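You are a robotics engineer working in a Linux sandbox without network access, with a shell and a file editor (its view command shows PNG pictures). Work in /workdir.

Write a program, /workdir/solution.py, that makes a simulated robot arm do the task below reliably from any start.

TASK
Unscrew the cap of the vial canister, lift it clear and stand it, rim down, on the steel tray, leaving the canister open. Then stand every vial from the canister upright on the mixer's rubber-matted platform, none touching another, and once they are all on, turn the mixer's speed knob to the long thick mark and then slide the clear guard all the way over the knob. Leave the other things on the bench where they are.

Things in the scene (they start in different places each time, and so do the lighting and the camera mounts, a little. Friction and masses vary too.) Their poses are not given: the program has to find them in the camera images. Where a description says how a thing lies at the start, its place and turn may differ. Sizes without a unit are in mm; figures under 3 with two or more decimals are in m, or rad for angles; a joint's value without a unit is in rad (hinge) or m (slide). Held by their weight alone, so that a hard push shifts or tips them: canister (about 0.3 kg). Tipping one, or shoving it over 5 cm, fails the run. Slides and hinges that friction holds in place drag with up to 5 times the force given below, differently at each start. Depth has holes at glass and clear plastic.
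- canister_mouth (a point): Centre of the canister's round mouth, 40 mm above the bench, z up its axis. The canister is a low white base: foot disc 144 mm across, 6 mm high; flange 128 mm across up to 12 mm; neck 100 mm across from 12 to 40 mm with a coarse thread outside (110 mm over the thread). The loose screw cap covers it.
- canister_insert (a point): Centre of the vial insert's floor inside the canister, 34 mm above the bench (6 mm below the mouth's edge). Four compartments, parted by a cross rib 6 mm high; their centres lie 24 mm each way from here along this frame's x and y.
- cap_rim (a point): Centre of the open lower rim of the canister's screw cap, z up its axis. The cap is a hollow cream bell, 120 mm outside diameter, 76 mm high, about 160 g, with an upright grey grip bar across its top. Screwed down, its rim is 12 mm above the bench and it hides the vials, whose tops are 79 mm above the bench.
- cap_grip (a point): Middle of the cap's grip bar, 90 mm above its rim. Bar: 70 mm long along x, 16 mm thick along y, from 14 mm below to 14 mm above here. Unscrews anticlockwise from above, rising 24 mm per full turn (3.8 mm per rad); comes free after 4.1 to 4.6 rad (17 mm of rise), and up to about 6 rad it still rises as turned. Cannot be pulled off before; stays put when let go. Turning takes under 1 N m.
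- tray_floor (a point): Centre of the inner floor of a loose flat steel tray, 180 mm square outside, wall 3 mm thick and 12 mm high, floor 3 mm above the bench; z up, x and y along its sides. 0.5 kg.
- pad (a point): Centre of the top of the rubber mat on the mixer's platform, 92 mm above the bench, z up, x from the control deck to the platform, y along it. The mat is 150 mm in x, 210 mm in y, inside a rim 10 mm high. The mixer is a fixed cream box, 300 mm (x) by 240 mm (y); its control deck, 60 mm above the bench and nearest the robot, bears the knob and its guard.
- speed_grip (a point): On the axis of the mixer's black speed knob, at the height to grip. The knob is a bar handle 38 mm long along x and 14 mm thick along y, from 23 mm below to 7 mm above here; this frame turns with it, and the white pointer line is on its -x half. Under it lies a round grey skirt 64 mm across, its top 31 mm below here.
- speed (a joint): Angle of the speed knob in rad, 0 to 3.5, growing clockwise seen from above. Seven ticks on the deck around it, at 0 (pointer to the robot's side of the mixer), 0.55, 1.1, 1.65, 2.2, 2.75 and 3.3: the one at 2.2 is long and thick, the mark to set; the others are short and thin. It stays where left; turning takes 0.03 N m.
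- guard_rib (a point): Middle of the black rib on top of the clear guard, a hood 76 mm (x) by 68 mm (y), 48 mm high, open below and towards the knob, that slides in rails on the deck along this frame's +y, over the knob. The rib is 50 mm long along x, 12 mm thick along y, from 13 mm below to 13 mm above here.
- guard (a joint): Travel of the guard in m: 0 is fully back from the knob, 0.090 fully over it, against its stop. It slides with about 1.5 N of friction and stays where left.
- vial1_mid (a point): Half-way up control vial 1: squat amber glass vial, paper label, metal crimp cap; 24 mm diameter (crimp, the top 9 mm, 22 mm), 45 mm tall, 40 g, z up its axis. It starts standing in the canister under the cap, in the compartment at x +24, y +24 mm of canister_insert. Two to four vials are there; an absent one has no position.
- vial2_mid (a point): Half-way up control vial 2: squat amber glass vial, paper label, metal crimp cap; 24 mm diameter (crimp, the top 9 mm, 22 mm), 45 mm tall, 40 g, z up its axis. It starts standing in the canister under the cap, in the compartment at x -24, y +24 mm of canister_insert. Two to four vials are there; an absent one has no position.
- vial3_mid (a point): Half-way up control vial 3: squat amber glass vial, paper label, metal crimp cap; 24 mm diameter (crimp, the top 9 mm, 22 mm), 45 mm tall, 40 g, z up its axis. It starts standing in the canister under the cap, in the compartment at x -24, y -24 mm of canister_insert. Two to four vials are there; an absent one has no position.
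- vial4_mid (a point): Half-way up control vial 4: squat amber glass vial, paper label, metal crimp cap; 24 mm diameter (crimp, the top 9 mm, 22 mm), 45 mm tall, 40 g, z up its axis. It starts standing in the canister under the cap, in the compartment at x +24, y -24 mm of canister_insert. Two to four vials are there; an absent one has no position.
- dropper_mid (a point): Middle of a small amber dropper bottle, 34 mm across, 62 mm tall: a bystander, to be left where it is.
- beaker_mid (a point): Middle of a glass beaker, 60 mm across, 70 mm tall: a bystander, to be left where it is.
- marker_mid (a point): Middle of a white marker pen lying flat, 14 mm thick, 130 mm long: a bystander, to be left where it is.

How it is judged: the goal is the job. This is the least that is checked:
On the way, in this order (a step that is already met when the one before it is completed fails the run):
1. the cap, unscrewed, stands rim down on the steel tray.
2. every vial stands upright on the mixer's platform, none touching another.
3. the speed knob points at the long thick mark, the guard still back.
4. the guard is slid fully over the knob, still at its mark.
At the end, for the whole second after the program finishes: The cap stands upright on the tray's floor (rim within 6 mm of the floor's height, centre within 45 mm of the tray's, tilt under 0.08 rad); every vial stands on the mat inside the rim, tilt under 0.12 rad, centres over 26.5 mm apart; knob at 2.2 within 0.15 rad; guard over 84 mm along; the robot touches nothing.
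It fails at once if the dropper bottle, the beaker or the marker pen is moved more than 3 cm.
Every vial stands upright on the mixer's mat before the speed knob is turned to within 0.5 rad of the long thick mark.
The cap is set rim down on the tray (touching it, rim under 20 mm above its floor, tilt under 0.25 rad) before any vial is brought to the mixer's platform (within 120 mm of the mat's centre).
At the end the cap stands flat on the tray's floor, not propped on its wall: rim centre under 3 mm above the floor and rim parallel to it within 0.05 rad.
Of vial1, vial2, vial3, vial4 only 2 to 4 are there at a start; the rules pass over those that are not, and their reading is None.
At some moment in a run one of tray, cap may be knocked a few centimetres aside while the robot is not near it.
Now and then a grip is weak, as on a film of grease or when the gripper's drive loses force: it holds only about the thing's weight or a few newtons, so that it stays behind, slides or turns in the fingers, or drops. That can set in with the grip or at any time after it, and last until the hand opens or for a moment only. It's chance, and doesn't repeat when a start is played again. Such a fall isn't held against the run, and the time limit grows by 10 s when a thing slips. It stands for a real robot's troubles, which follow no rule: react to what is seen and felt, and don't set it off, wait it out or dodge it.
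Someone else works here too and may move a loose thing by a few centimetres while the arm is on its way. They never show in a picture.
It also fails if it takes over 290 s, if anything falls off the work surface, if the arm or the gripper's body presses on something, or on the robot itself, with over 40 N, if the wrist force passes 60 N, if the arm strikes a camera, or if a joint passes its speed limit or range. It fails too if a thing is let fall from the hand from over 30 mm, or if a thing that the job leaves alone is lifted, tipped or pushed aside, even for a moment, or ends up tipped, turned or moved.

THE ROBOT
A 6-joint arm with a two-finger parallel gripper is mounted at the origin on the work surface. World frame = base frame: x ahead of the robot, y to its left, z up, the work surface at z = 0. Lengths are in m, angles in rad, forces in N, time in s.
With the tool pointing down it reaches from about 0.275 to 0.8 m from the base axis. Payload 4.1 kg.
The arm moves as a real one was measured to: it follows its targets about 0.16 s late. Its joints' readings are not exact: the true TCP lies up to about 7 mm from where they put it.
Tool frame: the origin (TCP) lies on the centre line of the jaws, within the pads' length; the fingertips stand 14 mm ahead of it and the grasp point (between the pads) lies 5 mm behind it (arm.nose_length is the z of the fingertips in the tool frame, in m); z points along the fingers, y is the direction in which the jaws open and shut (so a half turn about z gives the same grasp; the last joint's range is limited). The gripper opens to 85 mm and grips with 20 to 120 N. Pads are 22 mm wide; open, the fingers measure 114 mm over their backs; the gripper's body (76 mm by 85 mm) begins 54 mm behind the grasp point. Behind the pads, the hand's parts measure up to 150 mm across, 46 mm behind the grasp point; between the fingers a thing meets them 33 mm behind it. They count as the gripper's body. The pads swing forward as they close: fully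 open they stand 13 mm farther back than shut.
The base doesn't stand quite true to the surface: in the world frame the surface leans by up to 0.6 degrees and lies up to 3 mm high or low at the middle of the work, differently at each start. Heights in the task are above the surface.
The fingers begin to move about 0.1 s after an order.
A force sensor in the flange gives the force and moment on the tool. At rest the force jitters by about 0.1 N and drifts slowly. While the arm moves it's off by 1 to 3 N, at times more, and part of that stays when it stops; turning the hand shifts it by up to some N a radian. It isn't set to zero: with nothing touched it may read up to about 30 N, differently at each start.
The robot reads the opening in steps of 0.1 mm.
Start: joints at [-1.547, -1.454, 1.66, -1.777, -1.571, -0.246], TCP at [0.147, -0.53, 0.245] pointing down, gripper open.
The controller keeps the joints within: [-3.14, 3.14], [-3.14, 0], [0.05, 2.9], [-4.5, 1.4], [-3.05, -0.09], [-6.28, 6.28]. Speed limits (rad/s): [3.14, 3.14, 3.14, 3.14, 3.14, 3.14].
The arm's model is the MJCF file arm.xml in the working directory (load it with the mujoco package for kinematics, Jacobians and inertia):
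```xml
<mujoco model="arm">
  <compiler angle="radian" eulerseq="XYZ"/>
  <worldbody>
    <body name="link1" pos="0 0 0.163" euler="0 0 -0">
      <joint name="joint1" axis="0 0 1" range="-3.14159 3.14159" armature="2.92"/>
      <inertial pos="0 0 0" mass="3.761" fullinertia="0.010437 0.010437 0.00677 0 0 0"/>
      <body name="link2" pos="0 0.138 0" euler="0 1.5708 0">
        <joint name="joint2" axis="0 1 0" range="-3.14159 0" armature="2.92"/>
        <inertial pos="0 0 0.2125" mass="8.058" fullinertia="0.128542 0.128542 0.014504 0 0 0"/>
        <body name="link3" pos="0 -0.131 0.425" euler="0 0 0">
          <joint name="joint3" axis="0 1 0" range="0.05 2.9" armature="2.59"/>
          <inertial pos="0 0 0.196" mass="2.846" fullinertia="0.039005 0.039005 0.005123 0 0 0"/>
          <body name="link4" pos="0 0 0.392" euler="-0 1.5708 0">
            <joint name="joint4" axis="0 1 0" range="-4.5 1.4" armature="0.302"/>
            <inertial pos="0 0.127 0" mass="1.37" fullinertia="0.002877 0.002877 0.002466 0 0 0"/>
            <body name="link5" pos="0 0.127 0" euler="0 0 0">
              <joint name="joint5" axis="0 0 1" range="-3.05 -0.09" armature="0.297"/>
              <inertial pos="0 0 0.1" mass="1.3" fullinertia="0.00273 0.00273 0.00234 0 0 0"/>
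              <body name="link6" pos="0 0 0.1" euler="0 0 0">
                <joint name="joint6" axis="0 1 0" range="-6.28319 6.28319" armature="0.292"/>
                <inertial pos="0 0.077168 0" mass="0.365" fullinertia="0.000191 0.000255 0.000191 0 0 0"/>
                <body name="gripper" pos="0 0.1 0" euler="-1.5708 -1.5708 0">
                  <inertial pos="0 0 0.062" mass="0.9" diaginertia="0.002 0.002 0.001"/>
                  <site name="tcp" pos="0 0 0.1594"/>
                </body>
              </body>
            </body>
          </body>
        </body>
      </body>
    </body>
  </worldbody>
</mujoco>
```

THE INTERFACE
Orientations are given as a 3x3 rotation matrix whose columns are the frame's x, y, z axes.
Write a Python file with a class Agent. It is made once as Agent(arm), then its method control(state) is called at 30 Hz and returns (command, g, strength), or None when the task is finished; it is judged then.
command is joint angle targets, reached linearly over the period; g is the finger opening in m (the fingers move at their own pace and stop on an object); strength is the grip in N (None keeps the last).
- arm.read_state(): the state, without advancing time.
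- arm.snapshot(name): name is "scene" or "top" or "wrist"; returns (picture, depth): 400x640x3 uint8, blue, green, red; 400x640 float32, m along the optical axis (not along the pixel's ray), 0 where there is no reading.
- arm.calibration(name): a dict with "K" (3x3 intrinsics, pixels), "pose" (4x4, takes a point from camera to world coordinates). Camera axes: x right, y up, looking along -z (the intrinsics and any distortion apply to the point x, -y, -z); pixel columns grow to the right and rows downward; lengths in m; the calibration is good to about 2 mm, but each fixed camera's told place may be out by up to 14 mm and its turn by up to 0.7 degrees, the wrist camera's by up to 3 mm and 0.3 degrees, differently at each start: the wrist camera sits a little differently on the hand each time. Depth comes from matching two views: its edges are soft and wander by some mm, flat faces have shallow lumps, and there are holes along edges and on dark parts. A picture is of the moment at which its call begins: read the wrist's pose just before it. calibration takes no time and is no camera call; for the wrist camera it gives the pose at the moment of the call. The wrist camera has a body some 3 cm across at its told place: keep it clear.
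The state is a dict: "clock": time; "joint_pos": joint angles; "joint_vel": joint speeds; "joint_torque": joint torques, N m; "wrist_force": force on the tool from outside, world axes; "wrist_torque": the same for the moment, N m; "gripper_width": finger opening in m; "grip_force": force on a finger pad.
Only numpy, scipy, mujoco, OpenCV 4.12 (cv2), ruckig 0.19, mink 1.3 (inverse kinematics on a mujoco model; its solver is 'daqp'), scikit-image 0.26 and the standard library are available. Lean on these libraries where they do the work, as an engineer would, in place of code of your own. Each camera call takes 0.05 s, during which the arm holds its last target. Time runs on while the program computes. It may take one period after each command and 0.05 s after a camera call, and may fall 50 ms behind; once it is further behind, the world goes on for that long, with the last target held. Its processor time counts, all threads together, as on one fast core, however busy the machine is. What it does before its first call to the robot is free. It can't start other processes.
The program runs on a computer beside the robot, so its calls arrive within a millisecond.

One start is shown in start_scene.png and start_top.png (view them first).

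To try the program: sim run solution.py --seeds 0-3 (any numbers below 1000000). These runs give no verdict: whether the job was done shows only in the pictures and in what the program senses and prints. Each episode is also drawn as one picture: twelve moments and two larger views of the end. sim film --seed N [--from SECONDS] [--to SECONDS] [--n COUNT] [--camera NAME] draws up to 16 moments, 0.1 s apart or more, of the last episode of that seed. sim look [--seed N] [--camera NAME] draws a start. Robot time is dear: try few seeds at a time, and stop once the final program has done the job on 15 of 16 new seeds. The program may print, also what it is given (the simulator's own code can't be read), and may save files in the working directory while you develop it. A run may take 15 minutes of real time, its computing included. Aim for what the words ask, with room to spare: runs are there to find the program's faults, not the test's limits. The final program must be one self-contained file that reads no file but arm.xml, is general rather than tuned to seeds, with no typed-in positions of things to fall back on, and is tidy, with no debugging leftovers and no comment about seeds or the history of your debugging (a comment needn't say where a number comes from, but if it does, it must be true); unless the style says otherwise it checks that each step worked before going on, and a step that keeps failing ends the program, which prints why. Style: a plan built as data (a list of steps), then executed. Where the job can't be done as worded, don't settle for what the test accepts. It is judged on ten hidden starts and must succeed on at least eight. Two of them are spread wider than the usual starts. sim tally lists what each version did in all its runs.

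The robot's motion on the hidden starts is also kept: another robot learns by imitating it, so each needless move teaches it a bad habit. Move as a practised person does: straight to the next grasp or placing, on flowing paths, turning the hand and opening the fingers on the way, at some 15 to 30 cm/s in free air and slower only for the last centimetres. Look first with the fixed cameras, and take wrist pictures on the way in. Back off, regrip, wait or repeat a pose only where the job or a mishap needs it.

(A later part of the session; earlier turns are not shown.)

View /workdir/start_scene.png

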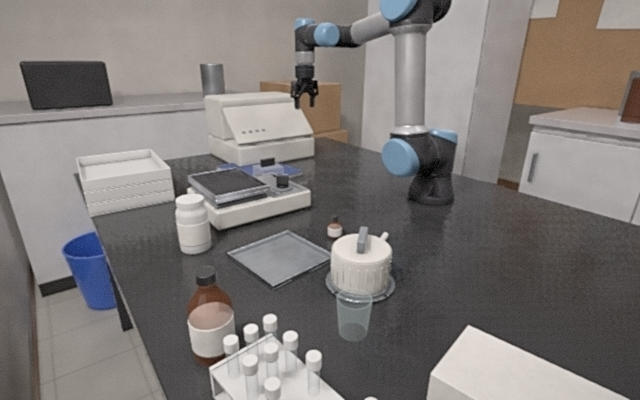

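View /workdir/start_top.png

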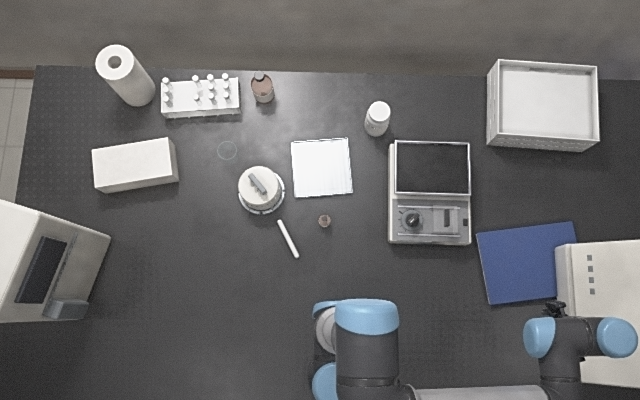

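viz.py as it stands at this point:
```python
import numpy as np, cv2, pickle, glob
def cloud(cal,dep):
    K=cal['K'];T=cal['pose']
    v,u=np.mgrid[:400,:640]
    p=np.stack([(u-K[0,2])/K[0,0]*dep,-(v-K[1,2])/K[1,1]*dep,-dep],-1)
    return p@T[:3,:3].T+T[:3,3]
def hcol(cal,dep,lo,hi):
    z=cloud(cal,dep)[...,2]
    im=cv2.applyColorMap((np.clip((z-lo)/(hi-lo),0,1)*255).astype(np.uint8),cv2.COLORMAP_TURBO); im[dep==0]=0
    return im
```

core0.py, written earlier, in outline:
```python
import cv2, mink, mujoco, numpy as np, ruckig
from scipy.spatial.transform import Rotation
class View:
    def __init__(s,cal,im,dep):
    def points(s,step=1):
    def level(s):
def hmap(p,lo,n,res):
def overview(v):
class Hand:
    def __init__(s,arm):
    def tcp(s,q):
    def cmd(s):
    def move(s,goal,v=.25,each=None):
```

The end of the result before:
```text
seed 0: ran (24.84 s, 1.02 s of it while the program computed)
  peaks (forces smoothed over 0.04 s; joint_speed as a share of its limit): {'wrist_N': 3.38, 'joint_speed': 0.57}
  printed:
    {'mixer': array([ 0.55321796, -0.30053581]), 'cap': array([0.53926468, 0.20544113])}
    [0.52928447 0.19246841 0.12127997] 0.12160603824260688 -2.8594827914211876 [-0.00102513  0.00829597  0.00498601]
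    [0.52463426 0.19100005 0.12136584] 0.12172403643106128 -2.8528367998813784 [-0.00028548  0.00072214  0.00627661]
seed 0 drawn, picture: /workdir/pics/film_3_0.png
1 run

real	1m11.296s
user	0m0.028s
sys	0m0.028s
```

```bash
cd /workdir; python -c "import matplotlib; print(matplotlib.__version__)"; python -c "
from viz import *
np.set_printoptions(precision=4,suppress=True,linewidth=200)
pics,log=pickle.load(open('data/ex1.pkl','rb'))
print([(i,p[0],p[1],round(p[2]['clock'],1)) for i,p in enumerate(pics)])
sel=[p for p in pics if p[1]=='wrist' and p[0] in('mixer','knob','cap','cap2','cap4','held','up','tray')]
t=[np.hstack([p[4],hcol(p[3],p[5],-.01,.15)]) for p in sel]
cv2.imwrite('m.png',np.vstack(t[:4]));cv2.imwrite('m2.png',np.vstack(t[4:]))
f0=log[0][0]['wrist_force'];t0=log[0][0]['wrist_torque']
for st,p,T,r in log[330::6]: print('%.2f'%st['clock'],p,(T[:3,3]-p[:3]).round(4)*1e3,(st['wrist_force']-f0).round(1),(st['wrist_torque']-t0).round(2),round(st['gripper_width'],4),round(st['grip_force']))
"
```

View /workdir/m.png

View /workdir/m2.png

```text
[(0, 't', 'top', 0.0), (1, 'start', 'wrist', 0.5), (2, 'mixer', 'wrist', 2.8), (3, 'knob', 'wrist', 4.0), (4, 'mov', 'wrist', 4.5), (5, 'mov', 'wrist', 5.1), (6, 'mov', 'wrist', 5.6), (7, 'mov', 'wrist', 6.4), (8, 'cap', 'wrist', 7.3), (9, 'cap2', 'wrist', 10.1), (10, 'cap3', 'wrist', 11.5), (11, 'cap4', 'wrist', 12.7), (12, 'held', 'wrist', 13.7), (13, 'held', 'top', 13.8), (14, 'held', 'scene', 13.8), (15, 'turn', 'wrist', 15.2), (16, 'turn', 'wrist', 16.6), (17, 'turn', 'wrist', 18.1), (18, 'up', 'wrist', 21.8), (19, 'up', 'scene', 21.8), (20, 'tray', 'wrist', 23.4), (21, 'tray', 'top', 23.4), (22, 'tray', 'scene', 23.5)]
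12.43 [ 0.527   0.1917  0.1137 -2.8528] [-0.  -0.   0.5] [ 4.  -6.  -0.4] [-0.04 -0.31 -0.03] 0.045 0
12.62 [ 0.527   0.1917  0.1137 -2.8528] [-0. -0.  0.] [ 4.5 -6.3  0.1] [-0.02 -0.35 -0.  ] 0.045 0
12.88 [ 0.527   0.1917  0.1137 -2.8528] [-0.  0.  0.] [ 4.3 -6.   0.1] [-0.03 -0.33  0.01] 0.0367 0
13.07 [ 0.527   0.1917  0.1137 -2.8528] [0.1 0.  0.2] [ 5.2 -6.6  1.8] [-0.03 -0.44  0.01] 0.0147 61
13.28 [ 0.527   0.1917  0.1137 -2.8528] [0.1 0.  0.2] [ 4.9 -6.5  1.8] [-0.01 -0.38 -0.01] 0.0147 61
13.47 [ 0.527   0.1917  0.1137 -2.8528] [0.1 0.  0.2] [ 4.7 -6.7  2. ] [ 0.01 -0.4  -0.01] 0.0147 61
13.68 [ 0.527   0.1917  0.1137 -2.8528] [0.1 0.  0.2] [ 4.8 -6.3  2.1] [-0.01 -0.4   0.  ] 0.0147 61
14.03 [ 0.527   0.1917  0.1144 -2.813 ] [ 0.1  0.  -0.5] [ 4.6 -6.2  0. ] [ 0.06 -0.37 -0.02] 0.0147 61
14.22 [ 0.527   0.1917  0.1152 -2.6227] [-0.1 -0.  -0.8] [ 4.3 -5.5 -1.5] [-0.02 -0.3  -0.02] 0.0147 60
14.43 [ 0.527   0.1917  0.116  -2.3969] [-0.1 -0.  -0.9] [ 4.1 -5.5 -2.1] [-0.01 -0.29  0.01] 0.0147 60
14.62 [ 0.527   0.1917  0.1168 -2.171 ] [-0.1 -0.  -0.9] [ 4.1 -4.4 -2.2] [ 0.03 -0.25  0.01] 0.0147 60
14.82 [ 0.527   0.1917  0.1176 -1.9451] [-0.1 -0.  -0.9] [ 3.1 -2.4 -1.5] [ 0.06 -0.19  0.01] 0.0147 60
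15.03 [ 0.527   0.1917  0.1184 -1.7192] [-0.1 -0.  -0.9] [ 2.4 -1.8 -2.1] [ 0.07 -0.13  0.02] 0.0147 60
15.28 [ 0.527   0.1917  0.1192 -1.4933] [-0.1 -0.  -0.7] [ 1.9 -0.7 -2.2] [ 0.04 -0.08  0.02] 0.0147 60
15.47 [ 0.527   0.1917  0.12   -1.2675] [-0.1 -0.  -0.8] [ 0.1 -0.4 -1.9] [ 0.03 -0.01 -0.01] 0.0147 60
15.68 [ 0.527   0.1917  0.1208 -1.0416] [-0.1 -0.  -0.8] [ 0.6  0.3 -2. ] [0.01 0.01 0.  ] 0.0147 60
15.88 [ 0.527   0.1917  0.1216 -0.8157] [-0.1 -0.  -0.8] [-1.7  0.7 -1.6] [-0.03  0.01 -0.04] 0.0147 60
16.07 [ 0.527   0.1917  0.1224 -0.5898] [-0.  -0.  -0.8] [-2.6 -0.1 -1.2] [-0.07  0.02 -0.05] 0.0147 60
16.27 [ 0.527   0.1917  0.1232 -0.364 ] [-0.  -0.  -0.8] [-3.9 -0.9 -1.5] [-0.11  0.01 -0.04] 0.0147 60
16.48 [ 0.527   0.1917  0.124  -0.1381] [ 0.   0.  -0.8] [-4.6 -0.7 -1.3] [-0.11 -0.04 -0.07] 0.0147 60
16.88 [0.527  0.1917 0.1248 0.0878] [ 0.   0.  -0.3] [-5.9 -3.1 -0.3] [-0.25 -0.02 -0.11] 0.0147 61
17.07 [0.527  0.1917 0.1256 0.3137] [ 0.  -0.  -0.7] [-6.1 -3.5  0.5] [-0.25 -0.05 -0.14] 0.0147 60
17.27 [0.527  0.1917 0.1264 0.5396] [ 0.1 -0.  -0.7] [-6.  -5.5 -0.3] [-0.36 -0.14 -0.16] 0.0147 61
17.48 [0.527  0.1917 0.1272 0.7654] [ 0.1 -0.  -0.7] [-6.6 -6.2 -1.3] [-0.41 -0.16 -0.15] 0.0147 61
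17.68 [0.527  0.1917 0.128  0.9913] [ 0.1 -0.  -0.6] [-7.4 -7.  -0.1] [-0.4  -0.23 -0.18] 0.0147 61
17.88 [0.527  0.1917 0.1288 1.2172] [ 0.1 -0.  -0.6] [-5.4 -8.4 -0.7] [-0.38 -0.34 -0.19] 0.0147 61
18.07 [0.527  0.1917 0.1296 1.4431] [ 0.1  0.  -0.6] [-4.8 -8.7  0.2] [-0.34 -0.4  -0.19] 0.0147 61
18.32 [0.527  0.1917 0.1304 1.669 ] [ 0.1  0.  -0.6] [ -3.5 -10.9   0.9] [-0.22 -0.33 -0.18] 0.0147 61
18.52 [0.527  0.1917 0.1312 1.8937] [ 0.   0.  -0.7] [ -2.9 -11.5  -0.3] [-0.34 -0.45 -0.14] 0.0147 60
18.73 [0.527  0.1917 0.132  2.0359] [ 0.   0.  -0.7] [ -2.3 -11.2  -1.3] [-0.26 -0.45 -0.13] 0.0147 60
18.93 [0.527  0.1917 0.1324 2.0472] [-0.   0.  -0.4] [ -0.5 -12.2  -1.8] [-0.36 -0.37 -0.09] 0.0147 60
19.12 [0.527  0.1917 0.1324 2.0472] [-0.1 -0.  -0.2] [ -0.6 -12.3  -1.8] [-0.37 -0.35 -0.09] 0.0147 60
19.32 [0.527  0.1917 0.1327 2.0472] [-0.1 -0.  -0.4] [ -0.7 -11.6  -2.3] [-0.35 -0.34 -0.11] 0.0147 60
19.52 [0.527  0.1917 0.1398 2.0472] [-0.1 -0.  -6.1] [ -0.5 -11.9  -2.3] [-0.35 -0.35 -0.1 ] 0.0147 60
19.73 [0.527  0.1917 0.1478 2.0472] [-0.1 -0.  -7.3] [ -1.4 -11.4  -1.4] [-0.36 -0.33 -0.09] 0.0147 60
19.93 [0.527  0.1917 0.1558 2.0472] [-0.1 -0.  -7.4] [ -1.2 -11.8  -1.5] [-0.35 -0.32 -0.09] 0.0147 60
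20.12 [0.527  0.1917 0.1638 2.0472] [-0.1 -0.  -7.4] [ -1.4 -11.4  -1.6] [-0.33 -0.33 -0.1 ] 0.0147 60
20.32 [0.527  0.1917 0.1718 2.0472] [-0.1 -0.  -7.4] [ -0.8 -11.6  -2.1] [-0.36 -0.33 -0.09] 0.0147 60
20.52 [0.527  0.1917 0.1798 2.0472] [-0.1 -0.  -7.4] [ -0.7 -12.3  -1.9] [-0.36 -0.34 -0.09] 0.0147 60
20.73 [0.527  0.1917 0.1878 2.0472] [-0.1 -0.  -7.4] [ -1.3 -11.1  -2.4] [-0.33 -0.35 -0.11] 0.0147 60
20.93 [0.527  0.1917 0.1958 2.0472] [-0.1 -0.  -7.4] [ -2.2 -11.6  -3.2] [-0.36 -0.31 -0.1 ] 0.0147 60
21.12 [0.527  0.1917 0.2038 2.0472] [-0.1 -0.  -7.4] [ -1.3 -11.4  -1.7] [-0.35 -0.31 -0.1 ] 0.0147 60
21.32 [0.527  0.1917 0.2074 2.0472] [-0.  -0.  -3.3] [ -1.5 -11.2  -1.7] [-0.32 -0.3  -0.1 ] 0.0147 60
21.52 [0.527  0.1917 0.2074 2.0472] [-0.  -0.  -0.4] [ -1.3 -10.5  -2.1] [-0.33 -0.32 -0.09] 0.0147 60
21.73 [0.527  0.1917 0.2074 2.0472] [-0.1 -0.  -0.2] [ -0.9 -11.   -2.1] [-0.32 -0.33 -0.1 ] 0.0147 60
22.02 [0.5193 0.1994 0.2074 2.0472] [ 7.3 -7.3 -0.1] [ -0.7 -11.3  -2.2] [-0.39 -0.38 -0.09] 0.0147 60
22.23 [0.485  0.2361 0.2074 2.0472] [ 29.6 -31.9  -0.2] [ -0.  -12.6  -1.9] [-0.5  -0.48 -0.09] 0.0147 60
22.43 [0.4444 0.286  0.2074 2.0472] [ 36.7 -43.7  -0.1] [ -0.6 -11.4  -1.5] [-0.4  -0.38 -0.09] 0.0147 60
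22.62 [0.404  0.3343 0.2074 2.0472] [ 37.2 -43.2  -0.1] [ -2.3 -12.6  -2.2] [-0.34 -0.34 -0.08] 0.0147 60
22.82 [0.379  0.3597 0.2074 2.0472] [ 23.3 -23.6  -0.1] [-1.4 -9.3 -2.4] [-0.2  -0.23 -0.1 ] 0.0147 60
23.02 [0.377  0.3617 0.2074 2.0472] [ 3.7 -3.7 -0.1] [ -2.6 -11.3  -1.8] [-0.26 -0.21 -0.1 ] 0.0147 60
23.23 [0.377  0.3617 0.2074 2.0472] [ 0.2 -0.3 -0.1] [ -1.9 -11.1  -1.8] [-0.35 -0.3  -0.1 ] 0.0147 60
Traceback (most recent call last):
  File "<string>", line 1, in <module>
    import matplotlib; print(matplotlib.__version__)
    ^^^^^^^^^^^^^^^^^
ModuleNotFoundError: No module named 'matplotlib'
```

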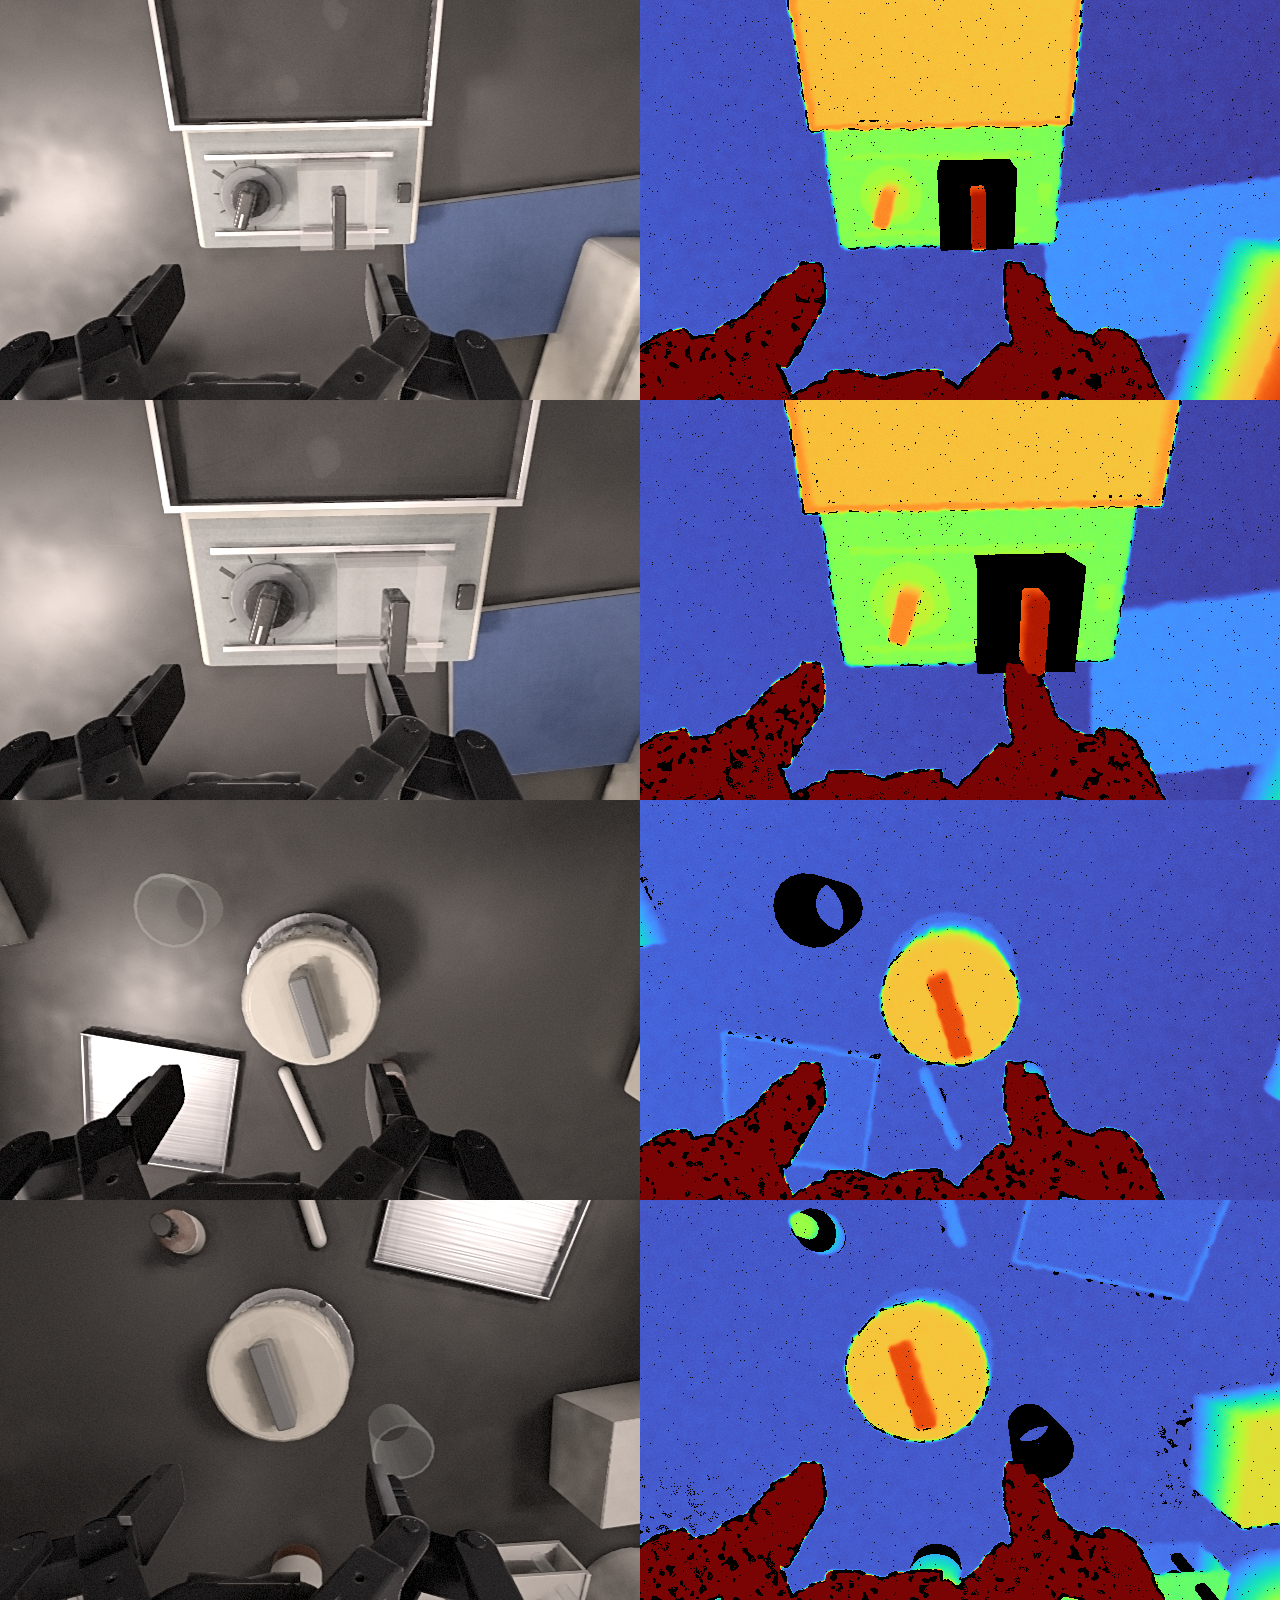

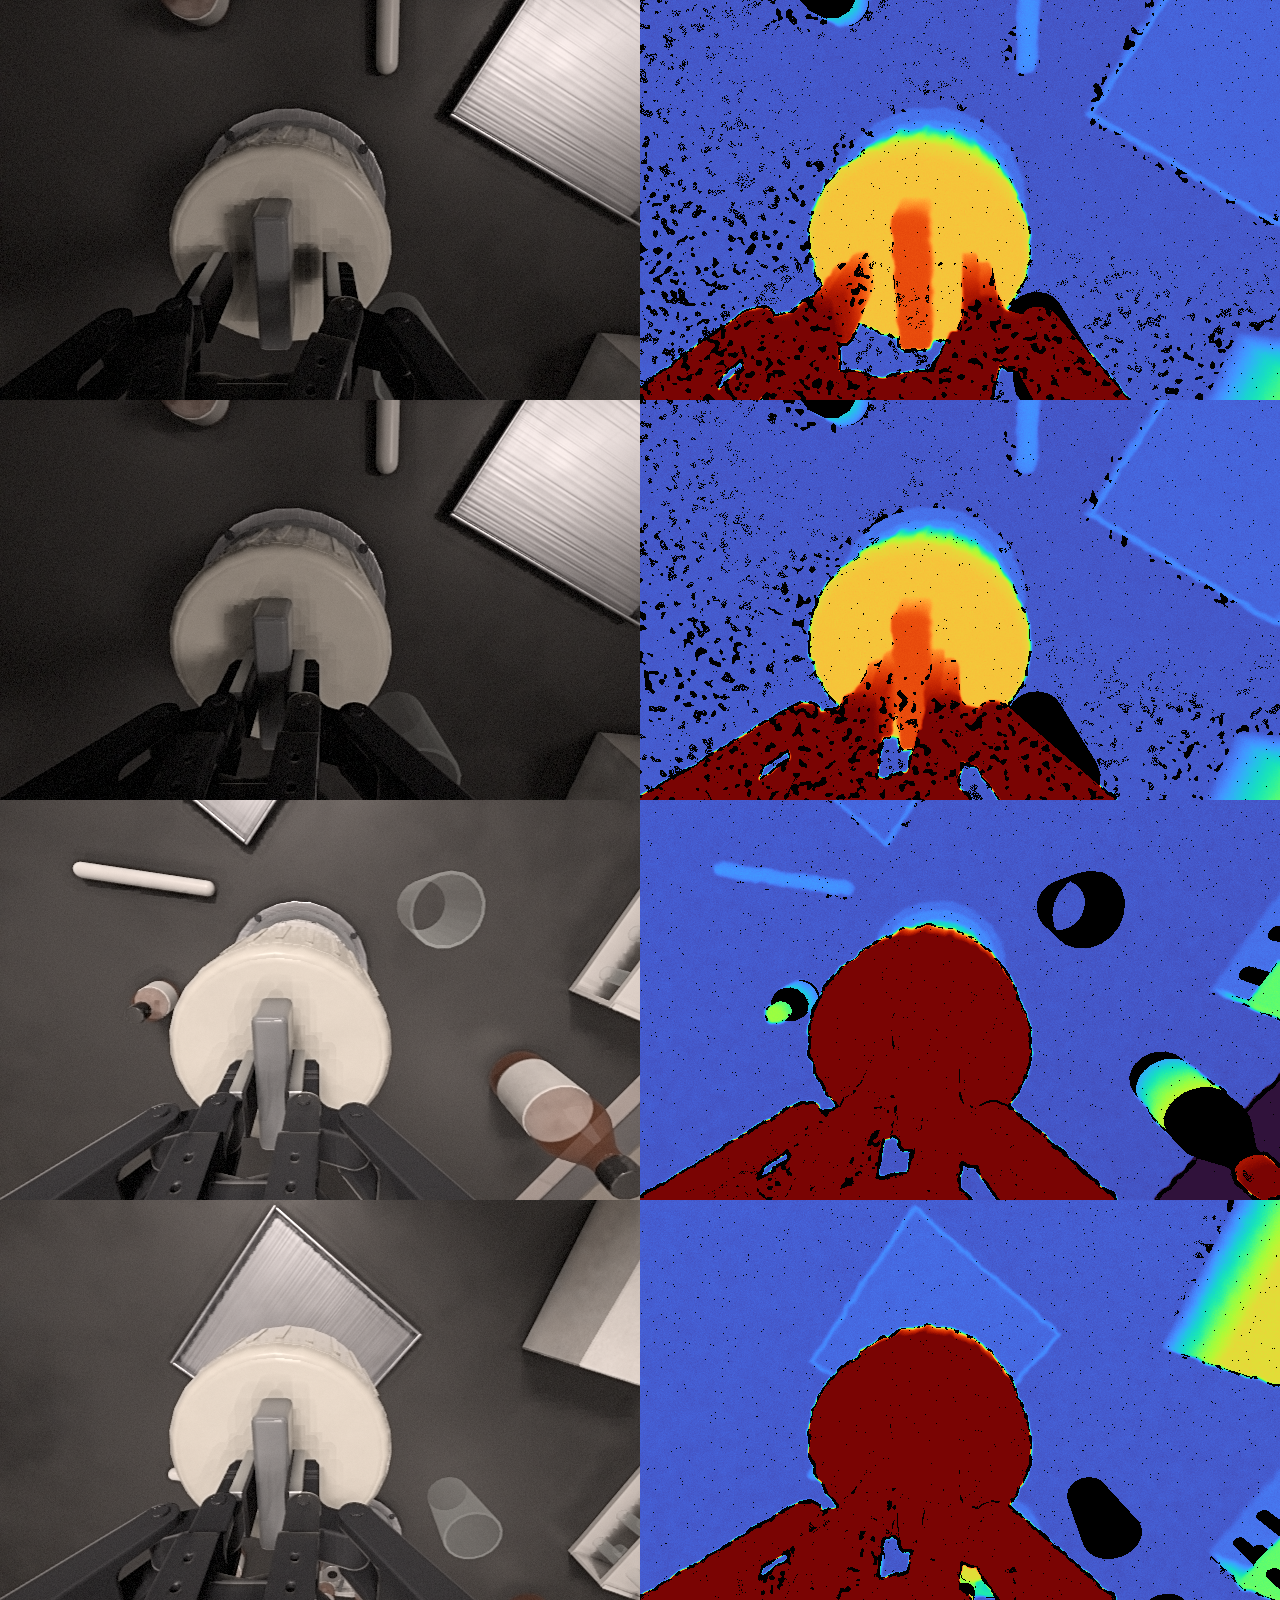

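```bash
cd /workdir; cat > t1.py <<'E'
from viz import *
from core0 import *
np.set_printoptions(precision=4,suppress=True,linewidth=200)
m=mujoco.MjModel.from_xml_path('arm.xml');cfg=mink.Configuration(m)
def fk(q): cfg.update(q);return cfg.get_transform_frame_to_world('tcp','site').as_matrix()
pics,log=pickle.load(open('data/ex1.pkl','rb'))
L=[(p[2],p[3],p[4],p[5]) for p in (pics[1],pics[2],pics[8])]
for f in sorted(glob.glob('data/s_*'))[1:]:
    d=pickle.load(open(f,'rb'));L.append((d['st'],)+d['wrist'])
rows=[]
for st,cal,im,dep in L:
    P=cloud({'K':cal['K'],'pose':np.linalg.inv(fk(st['joint_pos']))@cal['pose']},dep)
    def col(z,lo,hi):
        i=cv2.applyColorMap((np.clip((z-lo)/(hi-lo),0,1)*255).astype(np.uint8),cv2.COLORMAP_TURBO);i[(dep==0)|(dep>.2)]=0;return i[240:]
    p=P[(dep>0)&(dep<.2)]
    def sc(a,b):
        I=np.zeros((300,640,3),np.uint8);u=(a*4000+320).astype(int);v=(b*4000).astype(int);k=(u>=0)&(u<640)&(v>=0)&(v<300);I[v[k],u[k]]=255;return I
    rows+= [np.hstack([im[240:],col(P[...,0],0,.04),col(P[...,2],-.07,0)]),np.hstack([sc(p[:,1],.05-p[:,0]),sc(p[:,1],.005-p[:,2]),sc(p[:,0],.005-p[:,2])])]
cv2.imwrite('m.png',np.vstack(rows))
for p in pics[4:12]:
    w=View(*p[3:]);q=w.points();q=q[(np.hypot(*(q[:,:2]-[.527,.192]).T)<.09)&(q[:,2]<.13)&(q[:,2]>.116)]
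    print(p[0],fk(p[2]['joint_pos'])[:3,3],p[2]['joint_vel'],len(q),q.mean(0),w.level())
cv2.imwrite('m2.png',np.vstack([np.hstack([pics[i][4] for i in r]) for r in ((5,6,7),(13,21,22))]))
E
python t1.py 2>&1 | grep -v Warn
```

View /workdir/m.png

View /workdir/m2.png

```text
  print(p[0],fk(p[2]['joint_pos'])[:3,3],p[2]['joint_vel'],len(q),q.mean(0),w.level())
  ret = um.true_divide(
mov [ 0.4641 -0.2353  0.1852] [ 0.366  -0.1569  0.1228  0.0329  0.001   0.3613] 0 [nan nan nan] [-0.002   0.0067  0.0059]
mov [ 0.484  -0.1135  0.1943] [ 0.4963 -0.0593  0.0154  0.0462 -0.0008  0.4907] 0 [nan nan nan] [-0.0016  0.007   0.0055]
mov [0.5037 0.0114 0.2031] [ 0.517   0.0932 -0.1461  0.0516  0.0007  0.515 ] 2470 [0.5286 0.1894 0.1207] [-0.0021  0.0088  0.0056]
mov [0.5234 0.1367 0.2122] [ 0.4625  0.2212 -0.2951  0.0741  0.0029  0.4574] 1855 [0.5295 0.1914 0.1209] [-0.0017  0.0087  0.0053]
cap [0.5393 0.2054 0.22  ] [ 0.0016 -0.0006 -0.0013  0.0026 -0.0004  0.0001] 1595 [0.5292 0.1925 0.1212] [-0.001   0.0083  0.005 ]
cap2 [0.5393 0.2054 0.22  ] [ 0.0006  0.001   0.0017 -0.0015  0.0004 -0.0006] 1776 [0.5246 0.191  0.1212] [-0.0003  0.0007  0.0063]
cap3 [0.527  0.1917 0.16  ] [ 0.0005 -0.0003  0.0013 -0.0012  0.0005 -0.004 ] 2777 [0.5245 0.1907 0.1213] [-0.0016  0.0018  0.0069]
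cap4 [0.527  0.1917 0.1137] [-0.0006  0.0005 -0.0006 -0.0007 -0.0018 -0.0002] 5772 [0.5229 0.1896 0.1219] [-0.0022  0.0022  0.007 ]
```

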